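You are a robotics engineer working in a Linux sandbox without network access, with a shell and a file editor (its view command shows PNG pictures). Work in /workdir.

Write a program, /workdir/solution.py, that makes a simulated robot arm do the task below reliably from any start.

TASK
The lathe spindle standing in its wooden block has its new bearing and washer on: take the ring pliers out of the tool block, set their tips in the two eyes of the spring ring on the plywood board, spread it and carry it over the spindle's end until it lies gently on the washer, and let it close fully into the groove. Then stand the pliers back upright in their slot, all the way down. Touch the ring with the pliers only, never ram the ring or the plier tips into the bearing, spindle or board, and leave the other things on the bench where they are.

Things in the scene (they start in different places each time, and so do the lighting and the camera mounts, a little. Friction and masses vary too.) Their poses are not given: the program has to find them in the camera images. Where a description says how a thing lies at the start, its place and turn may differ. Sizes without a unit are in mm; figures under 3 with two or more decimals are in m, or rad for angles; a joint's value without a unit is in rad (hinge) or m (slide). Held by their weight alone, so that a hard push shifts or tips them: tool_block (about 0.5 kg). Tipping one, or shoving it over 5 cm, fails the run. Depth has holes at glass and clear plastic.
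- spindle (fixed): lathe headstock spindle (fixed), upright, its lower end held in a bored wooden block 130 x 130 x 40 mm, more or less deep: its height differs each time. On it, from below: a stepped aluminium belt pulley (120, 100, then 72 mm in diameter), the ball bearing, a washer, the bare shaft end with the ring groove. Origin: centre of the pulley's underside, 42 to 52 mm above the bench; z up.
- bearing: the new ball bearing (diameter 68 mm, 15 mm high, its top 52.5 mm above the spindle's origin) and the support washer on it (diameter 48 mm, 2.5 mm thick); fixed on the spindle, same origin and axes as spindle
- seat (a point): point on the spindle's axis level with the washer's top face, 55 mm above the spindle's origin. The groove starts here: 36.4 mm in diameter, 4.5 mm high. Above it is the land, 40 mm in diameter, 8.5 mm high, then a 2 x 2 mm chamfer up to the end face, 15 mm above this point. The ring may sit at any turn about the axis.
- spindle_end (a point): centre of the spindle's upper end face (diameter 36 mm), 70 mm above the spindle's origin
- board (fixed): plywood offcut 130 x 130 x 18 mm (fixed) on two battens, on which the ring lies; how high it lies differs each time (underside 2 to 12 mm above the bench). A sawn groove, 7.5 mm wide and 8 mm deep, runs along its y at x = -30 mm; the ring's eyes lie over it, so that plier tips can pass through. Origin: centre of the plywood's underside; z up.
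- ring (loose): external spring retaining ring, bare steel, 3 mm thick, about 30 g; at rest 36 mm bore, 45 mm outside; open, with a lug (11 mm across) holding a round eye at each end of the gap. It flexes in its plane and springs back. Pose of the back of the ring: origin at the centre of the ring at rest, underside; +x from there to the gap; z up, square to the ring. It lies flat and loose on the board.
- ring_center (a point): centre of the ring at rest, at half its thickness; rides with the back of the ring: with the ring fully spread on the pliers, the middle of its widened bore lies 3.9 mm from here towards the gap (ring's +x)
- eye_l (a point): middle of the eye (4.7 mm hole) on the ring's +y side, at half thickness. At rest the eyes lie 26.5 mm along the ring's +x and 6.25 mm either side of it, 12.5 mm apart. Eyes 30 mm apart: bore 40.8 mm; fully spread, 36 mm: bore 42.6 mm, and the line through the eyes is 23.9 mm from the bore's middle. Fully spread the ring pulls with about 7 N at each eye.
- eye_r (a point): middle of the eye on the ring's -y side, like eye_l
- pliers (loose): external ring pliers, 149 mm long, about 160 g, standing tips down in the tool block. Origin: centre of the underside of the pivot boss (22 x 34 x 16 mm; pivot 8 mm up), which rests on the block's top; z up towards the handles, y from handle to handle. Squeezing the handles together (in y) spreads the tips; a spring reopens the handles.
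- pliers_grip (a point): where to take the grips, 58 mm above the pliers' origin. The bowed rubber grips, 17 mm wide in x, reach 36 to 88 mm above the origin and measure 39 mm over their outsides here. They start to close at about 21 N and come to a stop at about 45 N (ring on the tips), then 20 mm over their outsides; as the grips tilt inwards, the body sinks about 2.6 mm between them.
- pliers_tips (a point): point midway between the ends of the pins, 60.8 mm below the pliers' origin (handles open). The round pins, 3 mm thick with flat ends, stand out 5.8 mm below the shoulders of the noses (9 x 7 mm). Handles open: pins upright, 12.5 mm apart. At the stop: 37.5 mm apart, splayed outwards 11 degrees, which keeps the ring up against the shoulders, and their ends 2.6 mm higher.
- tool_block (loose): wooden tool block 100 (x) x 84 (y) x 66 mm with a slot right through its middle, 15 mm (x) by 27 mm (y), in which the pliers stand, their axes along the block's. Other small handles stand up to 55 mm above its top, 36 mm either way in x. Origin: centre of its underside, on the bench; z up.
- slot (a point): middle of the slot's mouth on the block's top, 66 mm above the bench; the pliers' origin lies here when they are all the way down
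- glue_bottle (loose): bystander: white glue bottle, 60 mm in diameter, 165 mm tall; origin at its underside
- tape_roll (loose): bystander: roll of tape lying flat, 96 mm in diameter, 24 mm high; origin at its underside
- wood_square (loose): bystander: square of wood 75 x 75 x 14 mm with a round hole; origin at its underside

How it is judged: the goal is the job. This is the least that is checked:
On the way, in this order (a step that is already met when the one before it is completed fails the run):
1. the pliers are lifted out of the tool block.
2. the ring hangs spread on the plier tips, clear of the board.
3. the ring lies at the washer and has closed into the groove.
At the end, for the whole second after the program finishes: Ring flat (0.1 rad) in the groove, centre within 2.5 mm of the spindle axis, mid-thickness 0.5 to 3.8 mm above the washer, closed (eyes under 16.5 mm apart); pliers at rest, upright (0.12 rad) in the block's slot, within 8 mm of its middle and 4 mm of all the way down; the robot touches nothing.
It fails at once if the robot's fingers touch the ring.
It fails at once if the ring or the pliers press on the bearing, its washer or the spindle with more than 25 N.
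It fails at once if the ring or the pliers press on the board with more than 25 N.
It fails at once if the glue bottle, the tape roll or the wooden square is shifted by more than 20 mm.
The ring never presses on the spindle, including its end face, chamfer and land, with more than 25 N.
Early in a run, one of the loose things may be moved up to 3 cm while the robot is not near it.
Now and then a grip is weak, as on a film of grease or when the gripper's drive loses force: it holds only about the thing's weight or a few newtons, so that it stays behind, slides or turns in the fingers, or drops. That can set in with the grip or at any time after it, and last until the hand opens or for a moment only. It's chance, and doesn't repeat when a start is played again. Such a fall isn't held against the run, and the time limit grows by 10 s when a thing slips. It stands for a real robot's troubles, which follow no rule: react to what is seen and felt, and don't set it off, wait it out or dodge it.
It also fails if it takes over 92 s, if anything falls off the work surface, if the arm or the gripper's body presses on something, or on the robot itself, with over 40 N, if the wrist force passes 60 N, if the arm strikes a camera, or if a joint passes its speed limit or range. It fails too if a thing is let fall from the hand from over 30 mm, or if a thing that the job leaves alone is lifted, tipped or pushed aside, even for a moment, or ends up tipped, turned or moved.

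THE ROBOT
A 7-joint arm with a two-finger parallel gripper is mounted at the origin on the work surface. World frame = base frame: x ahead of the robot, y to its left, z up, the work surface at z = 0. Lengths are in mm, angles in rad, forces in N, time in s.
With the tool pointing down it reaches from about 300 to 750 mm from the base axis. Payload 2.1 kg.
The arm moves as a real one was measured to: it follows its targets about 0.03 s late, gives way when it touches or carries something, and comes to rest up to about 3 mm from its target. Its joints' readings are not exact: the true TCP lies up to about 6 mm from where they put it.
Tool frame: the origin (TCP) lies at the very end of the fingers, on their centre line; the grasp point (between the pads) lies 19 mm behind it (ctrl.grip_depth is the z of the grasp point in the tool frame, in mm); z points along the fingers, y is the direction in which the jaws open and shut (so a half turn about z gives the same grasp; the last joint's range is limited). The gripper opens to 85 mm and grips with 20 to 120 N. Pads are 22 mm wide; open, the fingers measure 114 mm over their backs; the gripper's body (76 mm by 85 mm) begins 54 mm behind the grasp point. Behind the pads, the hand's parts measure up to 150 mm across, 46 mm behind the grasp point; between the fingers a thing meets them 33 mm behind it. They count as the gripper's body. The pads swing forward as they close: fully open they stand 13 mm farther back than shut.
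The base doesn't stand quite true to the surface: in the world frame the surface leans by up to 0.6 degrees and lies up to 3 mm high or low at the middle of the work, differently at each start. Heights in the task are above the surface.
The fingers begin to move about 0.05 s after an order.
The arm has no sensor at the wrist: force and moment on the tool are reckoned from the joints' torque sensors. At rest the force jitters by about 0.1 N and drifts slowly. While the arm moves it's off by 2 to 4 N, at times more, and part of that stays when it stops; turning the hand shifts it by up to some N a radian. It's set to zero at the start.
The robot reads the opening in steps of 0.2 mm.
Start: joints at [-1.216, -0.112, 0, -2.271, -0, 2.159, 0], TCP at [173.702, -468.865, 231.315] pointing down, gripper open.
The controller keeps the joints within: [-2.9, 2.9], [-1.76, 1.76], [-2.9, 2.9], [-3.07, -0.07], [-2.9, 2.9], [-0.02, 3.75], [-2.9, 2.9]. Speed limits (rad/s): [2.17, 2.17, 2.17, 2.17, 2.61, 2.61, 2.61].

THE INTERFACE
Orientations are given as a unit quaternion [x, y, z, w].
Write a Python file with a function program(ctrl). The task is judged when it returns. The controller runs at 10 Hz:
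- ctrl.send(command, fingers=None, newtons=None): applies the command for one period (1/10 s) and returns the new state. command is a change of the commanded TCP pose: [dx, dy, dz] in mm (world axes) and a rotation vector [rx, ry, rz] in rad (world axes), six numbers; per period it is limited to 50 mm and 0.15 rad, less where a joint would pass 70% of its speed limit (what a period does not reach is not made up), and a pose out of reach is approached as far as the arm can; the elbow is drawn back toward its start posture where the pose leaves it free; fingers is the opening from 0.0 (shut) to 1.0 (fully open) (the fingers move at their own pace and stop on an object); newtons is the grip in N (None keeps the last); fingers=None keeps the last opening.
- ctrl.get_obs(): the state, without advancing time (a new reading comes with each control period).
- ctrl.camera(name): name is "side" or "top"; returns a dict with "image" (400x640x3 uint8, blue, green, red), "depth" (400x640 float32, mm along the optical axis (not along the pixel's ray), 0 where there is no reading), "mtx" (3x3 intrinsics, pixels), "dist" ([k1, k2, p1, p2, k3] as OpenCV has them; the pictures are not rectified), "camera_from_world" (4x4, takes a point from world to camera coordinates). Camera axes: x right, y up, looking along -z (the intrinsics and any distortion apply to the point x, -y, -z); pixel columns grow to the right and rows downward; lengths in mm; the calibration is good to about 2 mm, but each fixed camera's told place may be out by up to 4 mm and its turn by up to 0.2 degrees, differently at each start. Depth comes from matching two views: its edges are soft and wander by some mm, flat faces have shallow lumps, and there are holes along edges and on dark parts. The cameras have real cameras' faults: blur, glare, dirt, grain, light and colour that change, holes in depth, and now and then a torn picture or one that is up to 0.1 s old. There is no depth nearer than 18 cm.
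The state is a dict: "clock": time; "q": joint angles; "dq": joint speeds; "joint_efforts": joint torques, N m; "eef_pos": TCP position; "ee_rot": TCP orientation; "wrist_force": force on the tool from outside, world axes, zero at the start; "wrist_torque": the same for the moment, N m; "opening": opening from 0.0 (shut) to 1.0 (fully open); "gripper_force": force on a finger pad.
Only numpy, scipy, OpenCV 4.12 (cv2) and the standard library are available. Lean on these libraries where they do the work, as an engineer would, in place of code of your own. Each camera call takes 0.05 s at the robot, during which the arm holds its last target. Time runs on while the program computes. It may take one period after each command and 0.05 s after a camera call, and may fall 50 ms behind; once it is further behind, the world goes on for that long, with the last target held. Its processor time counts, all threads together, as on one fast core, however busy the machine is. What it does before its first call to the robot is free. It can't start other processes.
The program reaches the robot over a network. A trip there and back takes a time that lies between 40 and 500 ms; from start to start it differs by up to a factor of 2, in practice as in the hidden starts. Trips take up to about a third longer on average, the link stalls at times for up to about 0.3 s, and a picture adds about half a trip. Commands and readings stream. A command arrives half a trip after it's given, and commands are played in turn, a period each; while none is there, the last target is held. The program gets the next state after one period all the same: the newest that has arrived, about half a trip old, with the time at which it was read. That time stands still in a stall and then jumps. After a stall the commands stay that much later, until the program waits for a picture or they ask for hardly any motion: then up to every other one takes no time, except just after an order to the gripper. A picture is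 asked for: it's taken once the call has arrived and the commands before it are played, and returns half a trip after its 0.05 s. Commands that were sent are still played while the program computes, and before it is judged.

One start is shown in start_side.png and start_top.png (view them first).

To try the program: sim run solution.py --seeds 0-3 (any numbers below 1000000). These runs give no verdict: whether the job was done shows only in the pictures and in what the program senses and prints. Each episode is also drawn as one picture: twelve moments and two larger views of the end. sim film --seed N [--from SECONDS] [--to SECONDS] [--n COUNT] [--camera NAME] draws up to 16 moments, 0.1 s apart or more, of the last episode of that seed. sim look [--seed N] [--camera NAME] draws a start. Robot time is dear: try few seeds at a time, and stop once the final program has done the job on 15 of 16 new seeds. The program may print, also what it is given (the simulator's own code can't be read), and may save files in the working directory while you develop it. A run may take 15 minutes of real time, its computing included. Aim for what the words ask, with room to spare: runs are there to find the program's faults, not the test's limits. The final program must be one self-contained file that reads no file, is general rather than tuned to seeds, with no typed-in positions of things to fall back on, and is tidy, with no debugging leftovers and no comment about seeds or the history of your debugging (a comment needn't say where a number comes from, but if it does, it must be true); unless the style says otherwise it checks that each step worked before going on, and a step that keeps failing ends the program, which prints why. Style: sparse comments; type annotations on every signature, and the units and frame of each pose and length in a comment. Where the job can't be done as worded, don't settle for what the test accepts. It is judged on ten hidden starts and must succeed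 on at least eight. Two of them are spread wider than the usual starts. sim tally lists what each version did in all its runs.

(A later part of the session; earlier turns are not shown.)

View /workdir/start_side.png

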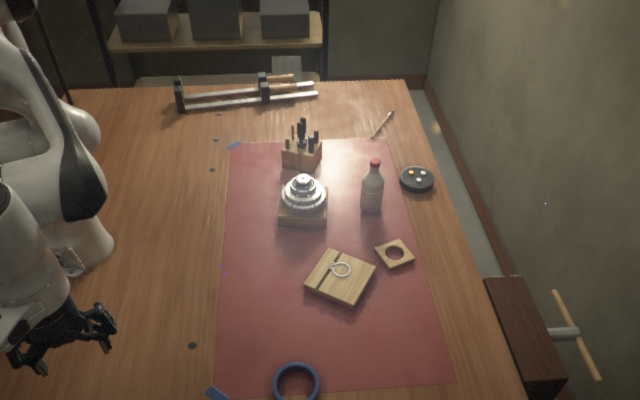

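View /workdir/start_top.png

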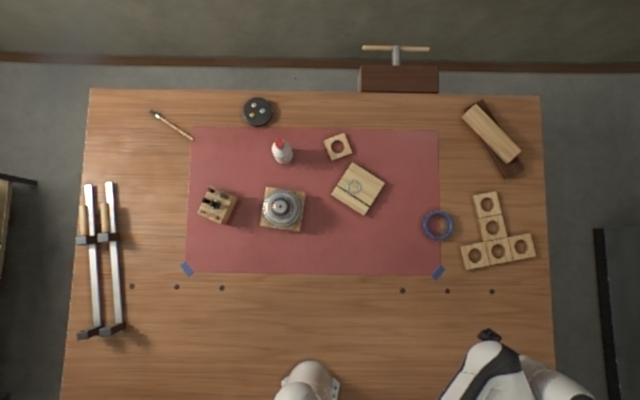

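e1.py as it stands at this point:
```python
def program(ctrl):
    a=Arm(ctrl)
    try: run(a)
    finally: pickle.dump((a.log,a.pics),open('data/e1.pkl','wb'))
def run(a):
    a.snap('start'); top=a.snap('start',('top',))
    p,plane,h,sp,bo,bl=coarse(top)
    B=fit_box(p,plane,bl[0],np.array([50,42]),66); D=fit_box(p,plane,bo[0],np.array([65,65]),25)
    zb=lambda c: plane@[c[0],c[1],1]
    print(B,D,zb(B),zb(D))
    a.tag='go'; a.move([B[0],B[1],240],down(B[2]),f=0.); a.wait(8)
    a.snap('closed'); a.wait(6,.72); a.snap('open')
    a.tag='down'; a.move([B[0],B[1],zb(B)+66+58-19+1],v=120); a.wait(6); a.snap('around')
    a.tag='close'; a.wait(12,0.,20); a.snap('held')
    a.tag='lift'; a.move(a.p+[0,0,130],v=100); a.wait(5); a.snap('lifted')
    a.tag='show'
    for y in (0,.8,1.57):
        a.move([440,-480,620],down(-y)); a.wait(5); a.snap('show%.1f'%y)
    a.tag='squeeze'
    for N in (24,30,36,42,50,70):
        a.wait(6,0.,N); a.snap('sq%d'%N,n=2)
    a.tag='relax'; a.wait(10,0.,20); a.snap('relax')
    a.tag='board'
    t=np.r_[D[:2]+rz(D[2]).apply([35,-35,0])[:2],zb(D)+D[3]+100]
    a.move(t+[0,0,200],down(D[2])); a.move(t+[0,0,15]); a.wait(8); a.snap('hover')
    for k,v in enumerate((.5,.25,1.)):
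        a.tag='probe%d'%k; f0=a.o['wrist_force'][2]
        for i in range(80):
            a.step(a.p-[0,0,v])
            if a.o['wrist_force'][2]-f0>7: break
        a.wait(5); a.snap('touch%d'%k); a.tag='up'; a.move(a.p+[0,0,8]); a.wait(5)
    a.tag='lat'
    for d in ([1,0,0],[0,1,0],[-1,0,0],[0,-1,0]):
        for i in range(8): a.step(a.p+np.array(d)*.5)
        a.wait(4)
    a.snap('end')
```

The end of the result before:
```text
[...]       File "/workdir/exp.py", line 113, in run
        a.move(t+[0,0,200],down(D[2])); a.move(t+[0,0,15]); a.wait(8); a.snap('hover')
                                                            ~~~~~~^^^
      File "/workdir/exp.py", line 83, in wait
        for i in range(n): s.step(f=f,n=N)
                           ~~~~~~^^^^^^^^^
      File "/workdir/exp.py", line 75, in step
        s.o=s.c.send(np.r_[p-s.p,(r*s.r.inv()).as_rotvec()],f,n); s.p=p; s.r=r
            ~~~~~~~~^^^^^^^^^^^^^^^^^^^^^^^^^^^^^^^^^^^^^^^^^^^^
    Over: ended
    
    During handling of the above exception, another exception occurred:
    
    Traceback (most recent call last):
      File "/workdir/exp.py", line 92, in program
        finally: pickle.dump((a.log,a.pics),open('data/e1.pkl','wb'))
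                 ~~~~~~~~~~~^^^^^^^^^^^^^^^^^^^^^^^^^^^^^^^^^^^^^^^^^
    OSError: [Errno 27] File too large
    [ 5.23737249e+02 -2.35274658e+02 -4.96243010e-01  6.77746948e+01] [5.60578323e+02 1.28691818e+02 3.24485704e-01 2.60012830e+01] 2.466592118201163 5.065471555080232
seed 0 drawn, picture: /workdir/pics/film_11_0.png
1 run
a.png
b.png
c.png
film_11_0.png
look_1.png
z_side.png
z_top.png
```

View /workdir/pics/film_11_0.png

```bash
cd /workdir; ls -la data; python3 - <<'E'
import pickle,io,numpy as np,pickletools
class U(pickle._Unpickler): pass
u=U(open('data/e1.pkl','rb'))
try: u.load()
except Exception as e: print(repr(e))
L=[v for v in u.memo.values() if isinstance(v,dict) and 'cmd' in v]
P=[v for v in u.memo.values() if isinstance(v,dict) and 'frames' in v]
print(len(L),[p['tag'] for p in P])
pickle.dump((L,P),open('data/e1b.pkl','wb'))
np.set_printoptions(precision=2,suppress=True,linewidth=200)
for l in L: print(l['tag'],'%.2f'%l['clock'],l['cmd'],l['eef_pos']-l['cmd'],l['wrist_force'],'%.1f %.1f'%(l['opening']*85,l['gripper_force']))
E
```

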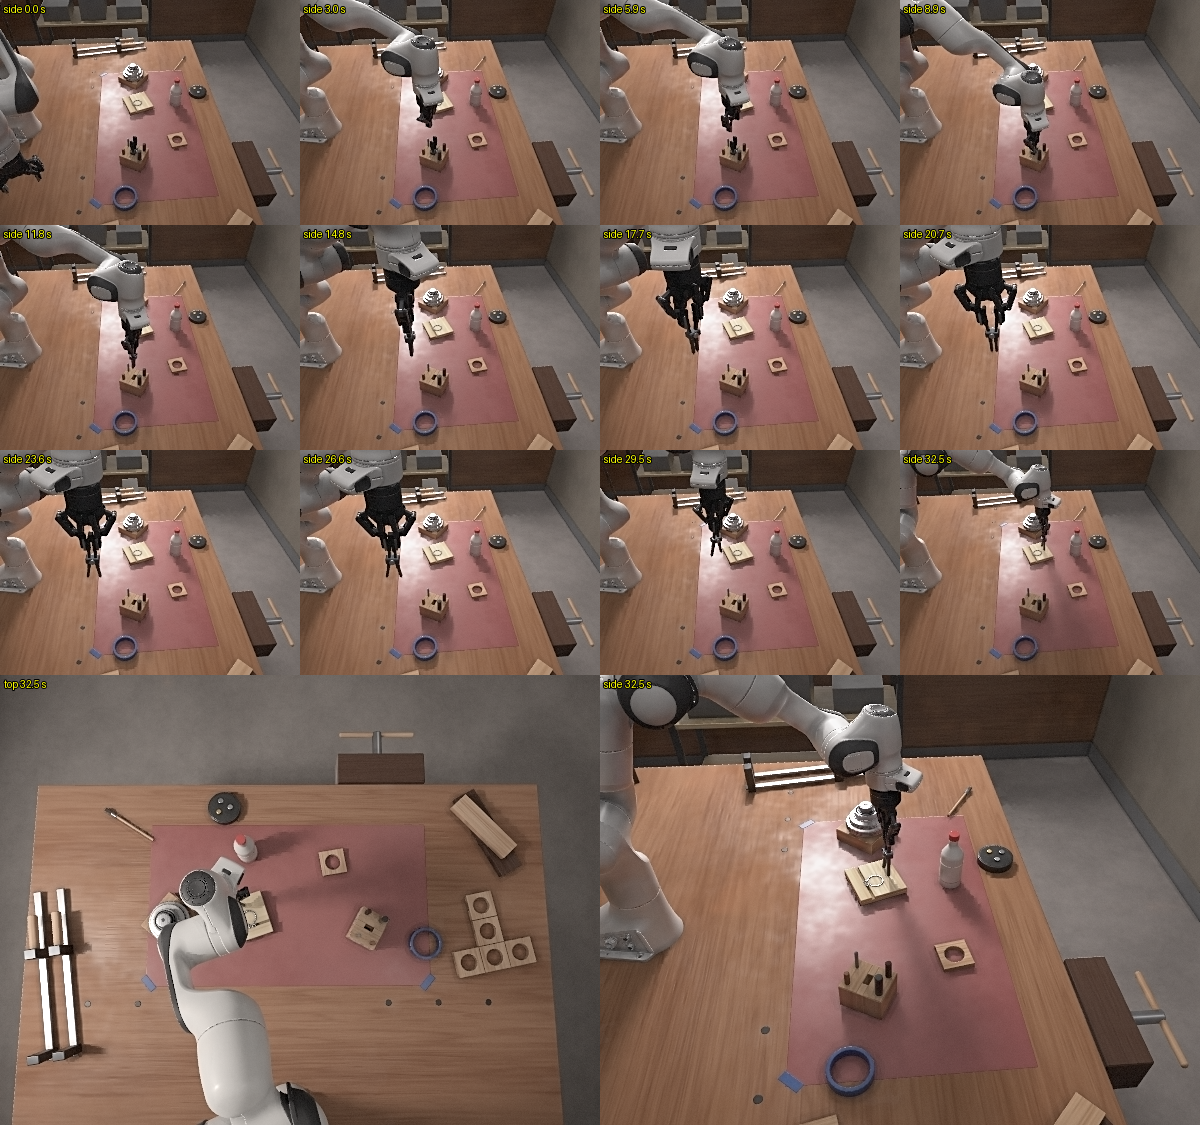

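```text
total 244124
drwxr-xr-x 2 agent agent     4096 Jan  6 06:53 .
drwxr-xr-x 4 agent agent     4096 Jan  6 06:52 ..
-rw-r--r-- 1 agent agent 67108864 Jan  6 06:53 e1.pkl
-rw-r--r-- 1 agent agent 21509731 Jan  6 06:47 g0.pkl
-rw-r--r-- 1 agent agent 17924817 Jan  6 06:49 g1.pkl
-rw-r--r-- 1 agent agent 17924817 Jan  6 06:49 g2.pkl
-rw-r--r-- 1 agent agent 17924817 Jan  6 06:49 g3.pkl
-rw-r--r-- 1 agent agent 17924817 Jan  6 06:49 g4.pkl
-rw-r--r-- 1 agent agent 17924817 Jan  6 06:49 g5.pkl
-rw-r--r-- 1 agent agent 17924817 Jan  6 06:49 g6.pkl
-rw-r--r-- 1 agent agent 17924817 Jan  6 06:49 g7.pkl
-rw-r--r-- 1 agent agent 17924817 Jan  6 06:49 g8.pkl
-rw-r--r-- 1 agent agent 17924817 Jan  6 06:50 g9.pkl
EOFError()
253 ['start', 'start', 'closed', 'open', 'around', 'held', 'lifted', 'show0.0', 'show0.8', 'show1.6', 'sq24', 'sq30', 'sq36']
go 1.12 [ 175.5  -466.63  230.79] [-2.04 -1.38 -0.06] [-0.33 -0.27 -0.36] 84.9 0.0
go 1.21 [ 181.55 -462.61  230.95] [-6.51 -4.81 -0.22] [-0.43 -0.21 -0.29] 75.0 0.0
go 1.31 [ 191.16 -456.23  231.2 ] [-9.83 -8.19 -0.53] [-3.1  -0.15  0.19] 61.2 0.0
go 1.41 [ 203.93 -447.75  231.54] [-12.12  -9.93  -0.73] [-1.44  1.97 -1.62] 46.2 0.0
go 1.51 [ 219.46 -437.43  231.95] [-14.47 -11.24  -0.44] [-1.53  0.43 -0.95] 30.8 0.0
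go 1.61 [ 237.36 -425.54  232.42] [-16.68 -12.67  -0.34] [-1.58 -0.06 -2.33] 14.7 0.0
go 1.71 [ 257.23 -412.33  232.95] [-18.22 -13.8   -0.59] [-3.06 -0.55 -1.01] 0.7 0.0
go 1.82 [ 278.68 -398.08  233.52] [-17.6  -13.51  -0.65] [-1.59 -0.11 -1.34] 0.0 0.0
go 1.91 [ 301.32 -383.04  234.12] [-20.36 -15.22  -0.79] [-2.76 -0.26 -1.76] 0.0 0.0
go 2.02 [ 324.74 -367.48  234.73] [-19.87 -13.41  -1.11] [-5.    1.28 -1.43] 0.0 0.0
go 2.11 [ 348.57 -351.65  235.37] [-22.4  -14.53  -0.45] [-3.42  1.31 -2.51] 0.0 0.0
go 2.21 [ 372.39 -335.83  236.  ] [-22.39 -14.39  -0.33] [-6.99  1.91 -0.95] 0.0 0.0
go 2.31 [ 395.81 -320.26  236.62] [-21.82 -14.19  -0.89] [-2.33 -0.04 -0.53] 0.0 0.0
go 2.41 [ 418.45 -305.22  237.21] [-20.76 -13.32  -1.03] [-5.3  -0.13 -1.62] 0.0 0.0
go 2.51 [ 439.9  -290.97  237.78] [-19.58 -12.1   -0.75] [-4.75 -1.16 -0.85] 0.0 0.0
go 2.61 [ 459.78 -277.77  238.31] [-18.28 -11.11  -0.69] [-4.19 -0.55 -0.81] 0.0 0.0
go 2.72 [ 477.67 -265.88  238.78] [-14.91  -8.94  -0.83] [-6.15  1.2  -2.3 ] 0.0 0.0
go 2.81 [ 493.2  -255.56  239.19] [-14.28  -8.63  -0.9 ] [-6.   -1.12 -1.96] 0.0 0.0
go 2.92 [ 505.97 -247.08  239.53] [-10.58  -6.25  -0.75] [-4.8   1.13 -1.2 ] 0.0 0.0
go 3.01 [ 515.58 -240.7   239.78] [-8.79 -5.18 -0.67] [-6.56 -0.01 -2.2 ] 0.0 0.0
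go 3.11 [ 521.63 -236.67  239.94] [-5.34 -2.99 -0.61] [-4.56  0.07 -1.88] 0.0 0.0
go 3.21 [ 523.74 -235.27  240.  ] [-1.45 -0.45 -0.48] [-5.51 -0.8  -1.19] 0.0 0.0
go 3.31 [ 523.74 -235.27  240.  ] [ 0.48  0.47 -0.32] [-6.09 -0.41 -0.13] 0.0 0.0
go 3.41 [ 523.74 -235.27  240.  ] [ 0.11 -0.47 -0.34] [-7.56 -0.79 -0.06] 0.0 0.0
go 3.52 [ 523.74 -235.27  240.  ] [-0.11 -0.89 -0.48] [-8.21 -0.05  0.19] 0.0 0.0
go 3.61 [ 523.74 -235.27  240.  ] [ 0.03 -0.59 -0.57] [-8.09 -0.   -0.77] 0.0 0.0
go 3.71 [ 523.74 -235.27  240.  ] [ 0.05 -0.71 -0.6 ] [-7.75 -0.19 -0.93] 0.0 0.0
go 3.82 [ 523.74 -235.27  240.  ] [-0.07 -1.1  -0.63] [-7.25 -0.72 -0.93] 0.0 0.0
go 3.91 [ 523.74 -235.27  240.  ] [-0.07 -1.18 -0.67] [-7.46 -0.59 -1.04] 0.0 0.0
go 4.02 [ 523.74 -235.27  240.  ] [-0.02 -1.16 -0.71] [-8.06 -0.11 -0.86] 0.0 0.0
go 4.55 [ 523.74 -235.27  240.  ] [ 0.03 -1.17 -0.73] [-7.54  0.15 -0.85] 0.0 0.0
go 4.65 [ 523.74 -235.27  240.  ] [-0.03 -1.32 -0.77] [-7.94 -0.05 -1.  ] 10.8 0.0
go 4.75 [ 523.74 -235.27  240.  ] [ 0.02 -1.27 -0.8 ] [-7.85 -0.25 -0.91] 25.7 0.0
go 4.86 [ 523.74 -235.27  240.  ] [ 0.1  -1.17 -0.82] [-8.02 -0.18 -1.2 ] 41.8 0.0
go 4.95 [ 523.74 -235.27  240.  ] [ 0.1  -1.23 -0.84] [-7.91  0.06 -1.43] 55.4 0.0
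go 5.05 [ 523.74 -235.27  240.  ] [ 0.11 -1.3  -0.85] [-8.17 -0.14 -1.27] 61.2 0.0
down 5.58 [ 523.74 -235.27  238.69] [ 0.16 -1.23  0.43] [-8.29 -0.46 -1.08] 61.2 0.0
down 5.68 [ 523.74 -235.27  234.97] [ 0.01 -1.33  3.99] [-8.15 -1.2  -0.77] 61.2 0.0
down 5.78 [ 523.74 -235.27  229.16] [-1.04 -0.78  7.24] [-7.08  0.19 -0.18] 61.2 0.0
down 5.88 [ 523.74 -235.27  221.58] [-0.91 -0.58  8.57] [-5.12 -0.65 -0.21] 61.2 0.0
down 5.98 [ 523.74 -235.27  212.56] [-0.73 -0.6   9.04] [-6.62  0.89  0.38] 61.2 0.0
down 6.08 [ 523.74 -235.27  202.41] [-0.7  -0.53 10.05] [-6.53  1.54 -2.81] 61.2 0.0
down 6.18 [ 523.74 -235.27  191.46] [-0.68 -0.25 11.09] [-5.2  -0.4  -0.66] 61.2 0.0
down 6.29 [ 523.74 -235.27  180.03] [-0.65  0.03 10.48] [-5.64  0.77 -0.33] 61.2 0.0
down 6.39 [ 523.74 -235.27  168.44] [-0.58  0.1  10.35] [-5.52 -1.59 -0.56] 61.2 0.0
down 6.49 [ 523.74 -235.27  157.01] [-0.59  0.05 10.13] [-6.71 -0.55  0.34] 61.2 0.0
down 6.58 [ 523.74 -235.27  146.06] [-0.6   0.06 10.65] [-6.53  1.08 -0.56] 61.2 0.0
down 6.68 [ 523.74 -235.27  135.91] [-0.6   0.04  9.85] [-6.55  1.12 -1.35] 61.2 0.0
down 6.78 [ 523.74 -235.27  126.89] [-0.57  0.01  8.71] [-8.27 -0.97 -0.65] 61.2 0.0
down 6.88 [ 523.74 -235.27  119.31] [-0.51  0.02  7.29] [-5.54  1.19 -0.75] 61.2 0.0
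down 6.98 [ 523.74 -235.27  113.5 ] [-0.45 -0.02  5.63] [-7.69  0.03 -1.42] 61.2 0.0
down 7.08 [ 523.74 -235.27  109.78] [-0.38 -0.07  3.65] [-6.71 -0.03 -1.31] 61.2 0.0
down 7.19 [ 523.74 -235.27  108.47] [-0.29 -0.16  1.18] [-5.87  1.07 -1.01] 61.2 0.0
down 7.29 [ 523.74 -235.27  108.47] [-0.24 -0.31  0.18] [-5.24  0.77 -1.74] 61.2 0.0
down 7.38 [ 523.74 -235.27  108.47] [-0.22 -0.4   0.16] [-4.82 -0.01 -1.27] 61.2 0.0
down 7.48 [ 523.74 -235.27  108.47] [-0.26 -0.52  0.14] [-4.5  -0.15 -1.77] 61.2 0.0
down 7.58 [ 523.74 -235.27  108.47] [-0.33 -0.66  0.11] [-4.22  0.45 -1.59] 61.2 0.0
down 7.69 [ 523.74 -235.27  108.47] [-0.39 -0.77  0.08] [-3.84  0.9  -1.64] 61.2 0.0
down 7.78 [ 523.74 -235.27  108.47] [-0.43 -0.86  0.05] [-3.78  1.26 -2.17] 61.2 0.0
close 8.33 [ 523.74 -235.27  108.47] [-0.45 -0.91  0.03] [-3.61  0.66 -1.5 ] 61.2 0.0
close 8.44 [ 523.74 -235.27  108.47] [-0.47 -0.98  0.01] [-4.46  0.54 -0.82] 49.3 0.6
close 8.53 [ 523.74 -235.27  108.47] [-0.48 -1.63  0.28] [-3.42  1.12 -1.11] 38.1 20.6
close 8.64 [ 523.74 -235.27  108.47] [-0.4  -1.5   0.33] [-4.68  0.13 -1.  ] 38.1 20.6
close 8.74 [ 523.74 -235.27  108.47] [-0.42 -1.5   0.3 ] [-4.7   0.15 -0.53] 38.1 20.7
close 8.83 [ 523.74 -235.27  108.47] [-0.43 -1.51  0.29] [-4.67  0.24 -0.23] 38.1 20.7
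close 8.93 [ 523.74 -235.27  108.47] [-0.43 -1.5   0.29] [-4.77  0.26 -0.28] 38.1 20.7
close 9.03 [ 523.74 -235.27  108.47] [-0.43 -1.5   0.29] [-4.72  0.12 -0.16] 38.1 20.7
close 9.14 [ 523.74 -235.27  108.47] [-0.43 -1.5   0.29] [-4.88  0.27 -0.09] 38.1 20.7
close 9.24 [ 523.74 -235.27  108.47] [-0.43 -1.5   0.29] [-4.91  0.09 -0.15] 38.1 20.7
close 9.34 [ 523.74 -235.27  108.47] [-0.43 -1.5   0.3 ] [-4.72  0.13 -0.19] 38.1 20.7
close 9.43 [ 523.74 -235.27  108.47] [-0.43 -1.5   0.29] [-4.77 -0.01 -0.15] 38.1 20.7
lift 10.03 [ 523.74 -235.27  109.41] [-0.42 -1.5  -0.63] [-5.02 -0.08 -0.53] 38.1 20.6
lift 10.12 [ 523.74 -235.27  112.11] [-0.38 -1.5  -3.22] [-4.57  0.59 -2.12] 38.1 20.5
lift 10.22 [ 523.74 -235.27  116.36] [-0.06 -1.55 -6.59] [-4.92 -1.05 -4.2 ] 38.1 20.5
lift 10.32 [ 523.74 -235.27  121.99] [ 0.08 -1.37 -8.43] [-5.53 -0.36 -2.22] 38.1 20.5
lift 10.43 [ 523.74 -235.27  128.78] [ 0.08 -1.02 -8.66] [-5.67  0.57 -2.67] 38.1 20.5
lift 10.53 [ 523.74 -235.27  136.55] [ 0.11 -1.05 -9.2 ] [-7.6  -0.34 -3.17] 38.1 20.5
lift 10.63 [ 523.74 -235.27  145.09] [ 0.09 -1.21 -9.73] [-5.25 -1.41 -2.64] 38.1 20.5
lift 10.73 [ 523.74 -235.27  154.23] [  0.18  -1.26 -10.38] [-7.07 -0.17 -2.62] 38.1 20.5
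lift 10.82 [ 523.74 -235.27  163.75] [  0.2   -1.22 -11.26] [-6.65 -0.79 -1.38] 38.1 20.5
lift 10.93 [ 523.74 -235.27  173.47] [  0.16  -1.21 -11.3 ] [-7.08 -0.3  -4.58] 38.1 20.5
lift 11.03 [ 523.74 -235.27  183.18] [  0.15  -1.25 -10.56] [-6.33 -0.25 -3.87] 38.1 20.5
lift 11.12 [ 523.74 -235.27  192.71] [  0.16  -1.27 -11.21] [-7.04 -1.17 -3.42] 38.1 20.5
lift 11.23 [ 523.74 -235.27  201.84] [ 0.16 -1.26 -9.97] [-7.   -0.72 -3.6 ] 38.1 20.5
lift 11.32 [ 523.74 -235.27  210.39] [  0.13  -1.25 -10.11] [-7.49 -1.43 -4.77] 38.1 20.5
lift 11.43 [ 523.74 -235.27  218.15] [ 0.11 -1.25 -9.33] [-5.49 -0.65 -3.96] 38.1 20.5
lift 11.53 [ 523.74 -235.27  224.95] [ 0.1  -1.25 -8.36] [-6.24  0.74 -2.21] 38.1 20.5
lift 11.62 [ 523.74 -235.27  230.57] [ 0.09 -1.24 -7.16] [-6.96  0.21 -1.98] 38.1 20.5
lift 11.72 [ 523.74 -235.27  234.83] [ 0.06 -1.23 -5.77] [-4.35 -0.52 -2.6 ] 38.1 20.5
lift 11.83 [ 523.74 -235.27  237.52] [ 0.04 -1.22 -3.9 ] [-5.11 -0.4  -3.7 ] 38.1 20.5
lift 11.93 [ 523.74 -235.27  238.47] [ 0.02 -1.21 -2.41] [-4.06 -0.02 -2.87] 38.1 20.5
lift 12.03 [ 523.74 -235.27  238.47] [-0.   -1.2  -1.43] [-4.57 -1.17 -3.87] 38.1 20.5
lift 12.12 [ 523.74 -235.27  238.47] [-0.05 -1.2  -1.42] [-4.32 -0.91 -3.92] 38.1 20.5
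lift 12.22 [ 523.74 -235.27  238.47] [-0.05 -1.2  -1.42] [-4.7  -0.57 -4.16] 38.1 20.5
lift 12.32 [ 523.74 -235.27  238.47] [-0.05 -1.19 -1.43] [-4.79 -0.47 -3.92] 38.1 20.5
lift 12.43 [ 523.74 -235.27  238.47] [-0.05 -1.19 -1.43] [-4.62 -0.49 -4.15] 38.1 20.5
show 12.97 [ 523.31 -236.51  240.4 ] [ 0.37  0.01 -3.35] [-4.19 -0.33 -3.98] 38.1 20.5
show 13.07 [ 522.09 -240.09  245.97] [ 1.43  2.56 -7.93] [-3.78  0.71 -3.38] 38.1 20.5
show 13.18 [ 520.14 -245.79  254.86] [  2.53   4.8  -11.67] [-6.52  0.87 -3.45] 38.1 20.5
show 13.28 [ 517.53 -253.4   266.73] [  3.13   6.51 -13.66] [-6.34 -2.48 -4.09] 38.1 20.5
show 13.38 [ 514.35 -262.71  281.25] [  3.33   7.84 -15.55] [-6.4   1.45 -3.85] 38.1 20.5
show 13.47 [ 510.65 -273.51  298.08] [  3.67   8.97 -17.89] [-6.54 -0.13 -3.26] 38.1 20.5
show 13.58 [ 506.52 -285.59  316.9 ] [  3.81   9.12 -18.41] [-4.69 -1.96 -3.41] 38.1 20.5
show 13.68 [ 502.03 -298.72  337.38] [  4.37  11.05 -21.3 ] [-6.94 -0.57 -3.02] 38.1 20.5
show 13.78 [ 497.24 -312.71  359.19] [  4.08  11.96 -22.15] [-7.19  0.23 -1.32] 38.1 20.5
show 13.88 [ 492.24 -327.33  381.98] [  3.54  12.91 -22.53] [-7.23  2.32 -2.66] 38.1 20.5
show 13.98 [ 487.09 -342.38  405.44] [  3.18  12.14 -21.37] [-6.6   0.16 -2.67] 38.1 20.5
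show 14.08 [ 481.87 -357.64  429.23] [  3.39  12.17 -22.22] [-7.51 -1.11 -2.14] 38.1 20.5
show 14.18 [ 476.65 -372.9   453.02] [  3.84  13.67 -24.75] [-7.57 -2.04 -1.31] 38.1 20.5
show 14.28 [ 471.5  -387.94  476.48] [  4.06  14.87 -26.32] [-7.97 -1.89 -4.36] 38.1 20.5
show 14.38 [ 466.49 -402.57  499.28] [  4.2   14.51 -25.89] [-8.1  -2.48 -2.05] 38.1 20.5
show 14.47 [ 461.71 -416.55  521.08] [  3.94  14.53 -26.17] [-7.85 -2.99 -1.83] 38.1 20.5
show 14.58 [ 457.22 -429.69  541.56] [  5.52  16.79 -30.07] [-8.3  -2.83 -3.41] 38.1 20.5
show 14.68 [ 453.08 -441.76  560.39] [ 10.33  23.13 -40.64] [-6.93 -0.6  -3.75] 38.1 20.5
show 14.78 [ 449.39 -452.56  577.22] [ 13.53  29.22 -51.08] [-5.53 -1.44 -2.49] 38.1 20.5
show 14.88 [ 446.2  -461.87  591.74] [  9.    33.9  -60.52] [-5.26 -3.75 -4.6 ] 38.1 20.5
show 14.97 [ 443.6  -469.48  603.61] [ -2.01  37.17 -61.04] [-9.96 -2.74 -2.7 ] 38.1 20.5
show 15.07 [ 441.65 -475.18  612.49] [ -9.23  41.95 -61.79] [-10.42  -4.06  -0.43] 38.1 20.5
show 15.18 [ 440.42 -478.76  618.07] [-10.59  43.98 -64.86] [-9.79 -3.24 -1.59] 38.1 20.5
show 15.28 [ 440. -480.  620.] [-12.39  42.14 -66.5 ] [-8.34 -3.79 -2.95] 38.1 20.5
show 15.38 [ 440. -480.  620.] [-14.27  41.02 -64.78] [-10.    -4.72  -3.62] 38.1 20.5
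show 15.47 [ 440. -480.  620.] [-14.38  41.95 -63.69] [-10.25  -3.4   -3.33] 38.1 20.5
show 15.58 [ 440. -480.  620.] [-14.03  42.35 -64.07] [-8.43 -4.03 -3.83] 38.1 20.5
show 15.68 [ 440. -480.  620.] [-14.26  42.12 -64.34] [-7.47 -3.43 -3.95] 38.1 20.5
show 15.78 [ 440. -480.  620.] [-14.58  41.81 -64.35] [-7.16 -2.8  -3.72] 38.1 20.5
show 16.32 [ 440. -480.  620.] [-14.39  42.   -64.35] [-8.65 -1.63 -2.93] 38.1 20.5
show 16.40 [ 440. -480.  620.] [-14.61  41.97 -64.36] [-9.22 -2.38 -3.47] 38.1 20.5
show 16.52 [ 440. -480.  620.] [-15.06  42.2  -64.33] [-6.95 -2.17 -3.84] 38.1 20.5
show 16.62 [ 440. -480.  620.] [-15.16  42.13 -64.16] [-9.46 -1.31 -3.39] 38.1 20.5
show 16.73 [ 440. -480.  620.] [-15.28  42.02 -64.18] [-8.19 -1.42 -3.97] 38.1 20.5
show 16.82 [ 440. -480.  620.] [-15.78  41.55 -64.17] [-7.43 -2.14 -4.07] 38.1 20.5
show 16.93 [ 440. -480.  620.] [-15.97  41.38 -64.13] [-5.8  -2.76 -3.39] 38.1 20.5
show 17.02 [ 440. -480.  620.] [-15.88  41.47 -64.12] [-6.91 -0.86 -1.73] 38.1 20.5
show 17.12 [ 440. -480.  620.] [-15.81  41.43 -64.3 ] [-5.87 -0.17 -2.28] 38.1 20.5
show 17.22 [ 440. -480.  620.] [-15.81  41.22 -64.56] [-6.01 -0.14 -2.91] 38.1 20.5
show 17.32 [ 440. -480.  620.] [-15.83  41.41 -64.74] [-5.69 -0.41 -3.07] 38.1 20.5
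show 17.42 [ 440. -480.  620.] [-15.78  41.7  -64.8 ] [-4.58 -1.17 -3.36] 38.1 20.5
show 17.52 [ 440. -480.  620.] [-15.78  41.92 -64.88] [-5.15 -2.28 -4.76] 38.1 20.5
show 17.62 [ 440. -480.  620.] [-15.74  42.04 -65.01] [-5.53 -0.4  -5.69] 38.1 20.5
show 17.72 [ 440. -480.  620.] [-15.62  42.19 -65.09] [-5.42  1.22 -4.62] 38.1 20.5
show 17.82 [ 440. -480.  620.] [-14.99  42.77 -65.17] [-5.77  1.8  -3.39] 38.1 20.5
show 17.92 [ 440. -480.  620.] [-14.61  43.09 -65.31] [-4.9   1.91 -4.13] 38.1 20.5
show 18.02 [ 440. -480.  620.] [-14.94  42.77 -65.33] [-3.85  1.16 -2.92] 38.1 20.5
show 18.12 [ 440. -480.  620.] [-14.98  42.71 -65.35] [-3.63  1.56 -2.92] 38.1 20.5
show 18.71 [ 440. -480.  620.] [-14.9   42.78 -65.37] [-4.25  0.27 -2.97] 38.1 20.5
show 18.80 [ 440. -480.  620.] [-14.95  42.74 -65.37] [-4.29  0.71 -3.21] 38.1 20.5
show 18.90 [ 440. -480.  620.] [-14.98  42.71 -65.37] [-1.06 -0.88 -3.42] 38.1 20.5
show 19.00 [ 440. -480.  620.] [-15.61  42.45 -65.44] [-2.99 -0.64 -3.06] 38.1 20.5
show 19.11 [ 440. -480.  620.] [-16.71  41.95 -65.54] [-1.18  2.24 -2.08] 38.1 20.5
show 19.20 [ 440. -480.  620.] [-16.74  42.25 -65.76] [-2.37  2.38 -2.77] 38.1 20.5
show 19.31 [ 440. -480.  620.] [-16.72  42.59 -66.13] [-2.86  0.66 -4.36] 38.1 20.5
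show 19.40 [ 440. -480.  620.] [-17.05  42.67 -66.44] [-0.94 -0.56 -3.36] 38.1 20.5
show 19.51 [ 440. -480.  620.] [-17.37  42.86 -66.76] [ 1.07  0.68 -2.74] 38.1 20.5
show 19.61 [ 440. -480.  620.] [-17.44  43.23 -67.06] [ 2.24  1.89 -1.72] 38.1 20.5
show 19.71 [ 440. -480.  620.] [-17.48  43.54 -67.35] [ 1.36 -0.61 -1.47] 38.1 20.5
show 19.80 [ 440. -480.  620.] [-17.54  43.74 -67.56] [ 1.95 -0.56 -2.17] 38.1 20.5
show 19.91 [ 440. -480.  620.] [-17.54  43.95 -67.71] [ 2.2  -0.59 -1.99] 38.1 20.5
show 20.00 [ 440. -480.  620.] [-17.42  44.12 -67.75] [ 1.93  0.14 -1.67] 38.1 20.5
show 20.10 [ 440. -480.  620.] [-16.72  44.75 -67.86] [ 2.09  0.87 -1.77] 38.1 20.5
show 20.20 [ 440. -480.  620.] [-16.45  44.96 -68.  ] [ 2.27  0.88 -1.99] 38.1 20.5
show 20.30 [ 440. -480.  620.] [-16.7   44.7  -68.06] [ 1.82  0.24 -2.18] 38.1 20.5
show 20.40 [ 440. -480.  620.] [-16.78  44.6  -68.11] [ 1.85 -0.47 -2.27] 38.1 20.5
squeeze 20.95 [ 440. -480.  620.] [-16.67  44.7  -68.15] [ 2.95 -0.14 -2.54] 35.0 24.4
squeeze 21.05 [ 440. -480.  620.] [-16.64  44.72 -68.15] [ 2.86 -0.31 -2.3 ] 33.2 24.7
squeeze 21.16 [ 440. -480.  620.] [-16.64  44.71 -68.18] [ 2.96 -0.41 -2.28] 33.2 24.7
squeeze 21.25 [ 440. -480.  620.] [-16.66  44.68 -68.2 ] [ 2.89 -0.34 -2.03] 33.2 24.7
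squeeze 21.36 [ 440. -480.  620.] [-16.65  44.68 -68.22] [ 2.84 -0.13 -1.62] 33.2 24.7
squeeze 21.46 [ 440. -480.  620.] [-16.64  44.69 -68.23] [ 2.89  0.25 -1.91] 33.2 24.7
squeeze 21.85 [ 440. -480.  620.] [-16.65  44.67 -68.23] [ 2.91  0.28 -2.09] 28.4 29.7
squeeze 21.95 [ 440. -480.  620.] [-16.63  44.69 -68.23] [ 2.67  0.09 -1.91] 26.8 30.4
squeeze 22.05 [ 440. -480.  620.] [-16.63  44.69 -68.24] [ 2.55  0.23 -1.72] 26.8 30.4
squeeze 22.15 [ 440. -480.  620.] [-16.64  44.68 -68.24] [ 2.51  0.24 -1.97] 26.8 30.4
squeeze 22.25 [ 440. -480.  620.] [-16.64  44.68 -68.25] [ 2.54  0.11 -2.1 ] 26.8 30.4
squeeze 22.35 [ 440. -480.  620.] [-16.63  44.68 -68.24] [ 2.67  0.41 -1.96] 26.8 30.4
squeeze 22.76 [ 440. -480.  620.] [-16.64  44.68 -68.24] [ 2.61  0.4  -2.03] 22.2 35.9
squeeze 22.87 [ 440. -480.  620.] [-16.63  44.69 -68.24] [ 3.07  0.7  -1.75] 21.8 35.5
squeeze 22.96 [ 440. -480.  620.] [-16.63  44.68 -68.24] [ 2.74  0.6  -1.76] 21.8 35.5
squeeze 23.06 [ 440. -480.  620.] [-16.64  44.68 -68.24] [ 2.77  0.17 -1.66] 21.8 35.5
squeeze 23.17 [ 440. -480.  620.] [-16.64  44.68 -68.24] [ 2.9   0.27 -1.76] 21.8 35.5
squeeze 23.26 [ 440. -480.  620.] [-16.64  44.68 -68.24] [ 2.77  0.3  -1.62] 21.8 35.5
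squeeze 23.66 [ 440. -480.  620.] [-16.63  44.68 -68.24] [ 2.33  0.18 -1.64] 17.8 45.9
squeeze 23.77 [ 440. -480.  620.] [-16.63  44.68 -68.24] [ 2.55 -0.5  -1.53] 17.8 44.5
squeeze 23.87 [ 440. -480.  620.] [-16.63  44.68 -68.24] [ 2.45 -0.3  -1.59] 17.8 44.5
squeeze 23.96 [ 440. -480.  620.] [-16.63  44.68 -68.24] [ 2.78 -0.19 -1.67] 17.8 44.5
squeeze 24.06 [ 440. -480.  620.] [-16.63  44.68 -68.24] [ 2.61 -0.46 -1.9 ] 17.8 44.5
squeeze 24.06 [ 440. -480.  620.] [-16.63  44.68 -68.24] [ 2.61 -0.46 -1.9 ] 17.8 44.5
squeeze 24.77 [ 440. -480.  620.] [-16.63  44.68 -68.24] [ 2.55 -0.24 -1.69] 17.6 49.5
squeeze 24.87 [ 440. -480.  620.] [-16.63  44.68 -68.24] [ 2.62 -0.43 -1.83] 17.6 49.4
squeeze 24.97 [ 440. -480.  620.] [-16.63  44.68 -68.24] [ 2.61 -0.29 -1.7 ] 17.6 49.4
squeeze 25.07 [ 440. -480.  620.] [-16.64  44.67 -68.24] [ 2.69 -0.3  -1.74] 17.6 49.4
squeeze 25.17 [ 440. -480.  620.] [-16.63  44.68 -68.24] [ 2.65 -0.34 -1.96] 17.6 49.4
squeeze 25.27 [ 440. -480.  620.] [-16.64  44.68 -68.24] [ 2.65 -0.47 -2.02] 17.6 49.4
squeeze 25.67 [ 440. -480.  620.] [-16.63  44.68 -68.24] [ 2.91 -0.57 -1.63] 16.7 70.9
squeeze 25.77 [ 440. -480.  620.] [-16.63  44.68 -68.24] [ 2.74 -0.28 -1.21] 16.7 70.4
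squeeze 25.87 [ 440. -480.  620.] [-16.64  44.67 -68.24] [ 2.5  -0.31 -1.18] 16.7 70.4
squeeze 25.97 [ 440. -480.  620.] [-16.64  44.68 -68.24] [ 2.53 -0.41 -1.01] 16.7 70.4
squeeze 26.07 [ 440. -480.  620.] [-16.64  44.68 -68.24] [ 2.68 -0.4  -0.88] 16.7 70.4
squeeze 26.18 [ 440. -480.  620.] [-16.63  44.68 -68.24] [ 2.66 -0.38 -1.12] 16.7 70.4
relax 26.56 [ 440. -480.  620.] [-16.63  44.68 -68.23] [ 2.55 -0.25 -1.22] 16.7 70.4
relax 26.67 [ 440. -480.  620.] [-16.63  44.68 -68.24] [ 2.57 -0.62 -1.24] 16.7 70.4
relax 26.76 [ 440. -480.  620.] [-16.64  44.68 -68.24] [ 2.56 -0.76 -1.29] 16.7 70.4
relax 26.86 [ 440. -480.  620.] [-16.64  44.67 -68.24] [ 2.5  -0.68 -1.18] 16.7 70.4
relax 26.92 [ 440. -480.  620.] [-16.63  44.68 -68.24] [ 2.53 -0.73 -1.22] 16.7 70.4
relax 26.92 [ 440. -480.  620.] [-16.63  44.68 -68.24] [ 2.53 -0.73 -1.22] 16.7 70.4
relax 27.16 [ 440. -480.  620.] [-16.63  44.68 -68.24] [ 2.57 -0.7  -1.3 ] 16.7 70.4
relax 27.26 [ 440. -480.  620.] [-16.63  44.68 -68.24] [ 2.64 -0.56 -1.29] 16.7 70.4
relax 27.36 [ 440. -480.  620.] [-16.63  44.68 -68.24] [ 2.55 -0.66 -1.3 ] 16.7 70.4
relax 27.46 [ 440. -480.  620.] [-16.63  44.68 -68.24] [ 2.54 -0.72 -1.36] 16.7 70.4
board 28.04 [ 440.42 -478.51  619.26] [-17.07  43.27 -67.48] [ 2.49 -0.62 -0.67] 16.7 70.5
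board 28.14 [ 441.64 -474.15  617.12] [-17.55  39.52 -65.9 ] [ 2.29 -0.57 -1.94] 16.7 70.5
board 28.24 [ 443.63 -467.1   613.65] [-18.64  36.83 -63.19] [ 1.   -1.31 -4.  ] 16.7 70.5
board 28.35 [ 446.31 -457.55  608.94] [-19.27  37.07 -61.05] [ 3.08 -0.69 -1.88] 16.7 70.5
board 28.42 [ 449.65 -445.67  603.09] [-20.26  31.79 -58.54] [ 0.68 -0.41 -2.36] 16.7 70.5
board 28.42 [ 453.59 -431.64  596.18] [-24.21  17.76 -51.63] [ 0.68 -0.41 -2.36] 16.7 70.5
board 28.42 [ 458.09 -415.64  588.3 ] [-28.71   1.76 -43.75] [ 0.68 -0.41 -2.36] 16.7 70.5
board 28.74 [ 463.09 -397.84  579.54] [-31.28  -1.98 -44.17] [-0.13  0.13 -1.62] 16.7 70.5
board 28.84 [ 468.55 -378.44  569.98] [-33.32 -13.92 -40.19] [-1.14 -1.53 -3.15] 16.7 70.5
board 28.95 [ 474.41 -357.6   559.72] [-30.56 -11.87 -38.9 ] [ 1.   -0.57 -3.78] 16.7 70.5
board 29.05 [ 480.62 -335.51  548.84] [-32.21 -13.22 -35.21] [ 0.39  0.69 -3.39] 16.7 70.5
board 29.14 [ 487.13 -312.34  537.43] [-35.49 -20.53 -32.51] [-1.44 -1.61 -2.76] 16.7 70.5
board 29.25 [ 493.89 -288.28  525.58] [-35.79 -23.62 -33.34] [-0.74 -1.86 -3.36] 16.7 70.5
board 29.35 [ 500.86 -263.5   513.38] [-35.71 -25.2  -32.41] [-1.9  -0.03 -1.17] 16.7 70.5
board 29.44 [ 507.97 -238.19  500.91] [-37.16 -28.5  -29.87] [-2.29 -0.01 -2.32] 16.7 70.5
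board 29.55 [ 515.19 -212.51  488.27] [-37.73 -28.42 -30.05] [-4.39  1.13 -2.2 ] 16.7 70.5
board 29.64 [ 522.46 -186.66  475.53] [-38.53 -31.68 -29.09] [-2.73 -0.27 -3.83] 16.7 70.5
board 29.74 [ 529.72 -160.81  462.8 ] [-38.52 -31.9  -29.24] [-2.83  1.07 -2.02] 16.7 70.5
board 29.84 [ 536.94 -135.13  450.16] [-38.76 -31.72 -29.23] [-4.47 -1.78 -1.82] 16.7 70.5
board 29.95 [ 544.06 -109.82  437.69] [-38.33 -29.08 -30.64] [-5.06  0.86 -1.45] 16.7 70.5
board 30.04 [551.02 -85.04 425.49] [-38.76 -30.18 -30.36] [-5.33 -2.56 -2.74] 16.7 70.5
board 30.15 [557.78 -60.98 413.64] [-38.63 -26.34 -32.04] [-6.45 -0.44 -3.19] 16.7 70.5
board 30.15 [564.3  -37.81 402.23] [-45.14 -49.51 -20.63] [-6.45 -0.44 -3.19] 16.7 70.5
board 30.34 [570.51 -15.72 391.35] [-38.4  -23.45 -33.34] [-6.49 -0.28 -3.55] 16.7 70.5
board 30.45 [576.36   5.12 381.08] [-36.82 -17.93 -36.41] [-7.89 -0.94 -3.46] 16.7 70.5
board 30.54 [581.82  24.52 371.53] [-36.5  -15.98 -37.25] [-8.26 -1.   -2.56] 16.7 70.5
board 30.64 [586.82  42.31 362.77] [-35.61 -11.82 -39.3 ] [-10.04  -2.09  -3.31] 16.7 70.5
board 30.75 [591.32  58.31 354.88] [-34.37  -5.48 -43.29] [-10.51  -2.83  -1.59] 16.7 70.5
board 30.85 [595.26  72.35 347.97] [-32.97  -0.43 -46.11] [-8.93 -4.13 -3.14] 16.7 70.5
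board 30.94 [598.6   84.23 342.12] [-31.62   3.79 -48.06] [-10.21  -4.14  -2.54] 16.7 70.5
board 31.04 [601.29  93.78 337.42] [-29.81  10.07 -51.2 ] [-8.98 -4.37 -3.57] 16.7 70.5
board 31.14 [603.27 100.83 333.95] [-27.84  16.98 -54.73] [-8.25 -4.65 -0.48] 16.7 70.5
board 31.24 [604.49 105.18 331.8 ] [-25.67  24.56 -58.44] [-8.64 -3.47 -3.91] 16.7 70.5
board 31.34 [604.91 106.68 331.07] [-23.38  32.8  -62.34] [-10.58  -5.16  -1.69] 16.7 70.5
board 31.44 [604.91 106.68 325.89] [-21.29  39.73 -60.59] [-9.13 -4.75 -2.66] 16.7 70.5
board 31.54 [604.91 106.68 311.83] [-19.89  43.9  -48.65] [-10.18  -4.52  -2.08] 16.7 70.5
board 31.64 [604.91 106.68 291.11] [-19.27  45.22 -28.73] [-10.94  -5.29  -1.08] 16.7 70.5
board 31.74 [604.91 106.68 265.95] [-18.96  44.74  -5.98] [-10.53  -5.55   1.1 ] 16.7 70.5
board 31.82 [604.91 106.68 238.57] [-19.12  44.53  13.6 ] [-9.66 -5.16  0.67] 16.7 70.5
board 31.82 [604.91 106.68 211.19] [-19.12  44.53  40.98] [-9.66 -5.16  0.67] 16.7 70.5
board 32.04 [604.91 106.68 186.03] [-19.35  44.76  12.19] [-10.43  -4.67  -1.48] 16.7 70.5
board 32.14 [604.91 106.68 165.31] [-19.39  44.62   5.62] [-11.3   -5.54  -1.03] 16.7 70.5
board 32.24 [604.91 106.68 151.25] [-19.67  44.7   -7.61] [-10.18  -5.27  -2.95] 16.7 70.5
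board 32.34 [604.91 106.68 146.07] [-13.36  42.31 -16.22] [-13.74  -6.79  32.72] 16.7 73.9
board 32.44 [604.91 106.68 146.07] [-12.07  42.74 -17.78] [-14.55  -8.73  56.26] 16.7 76.0
```

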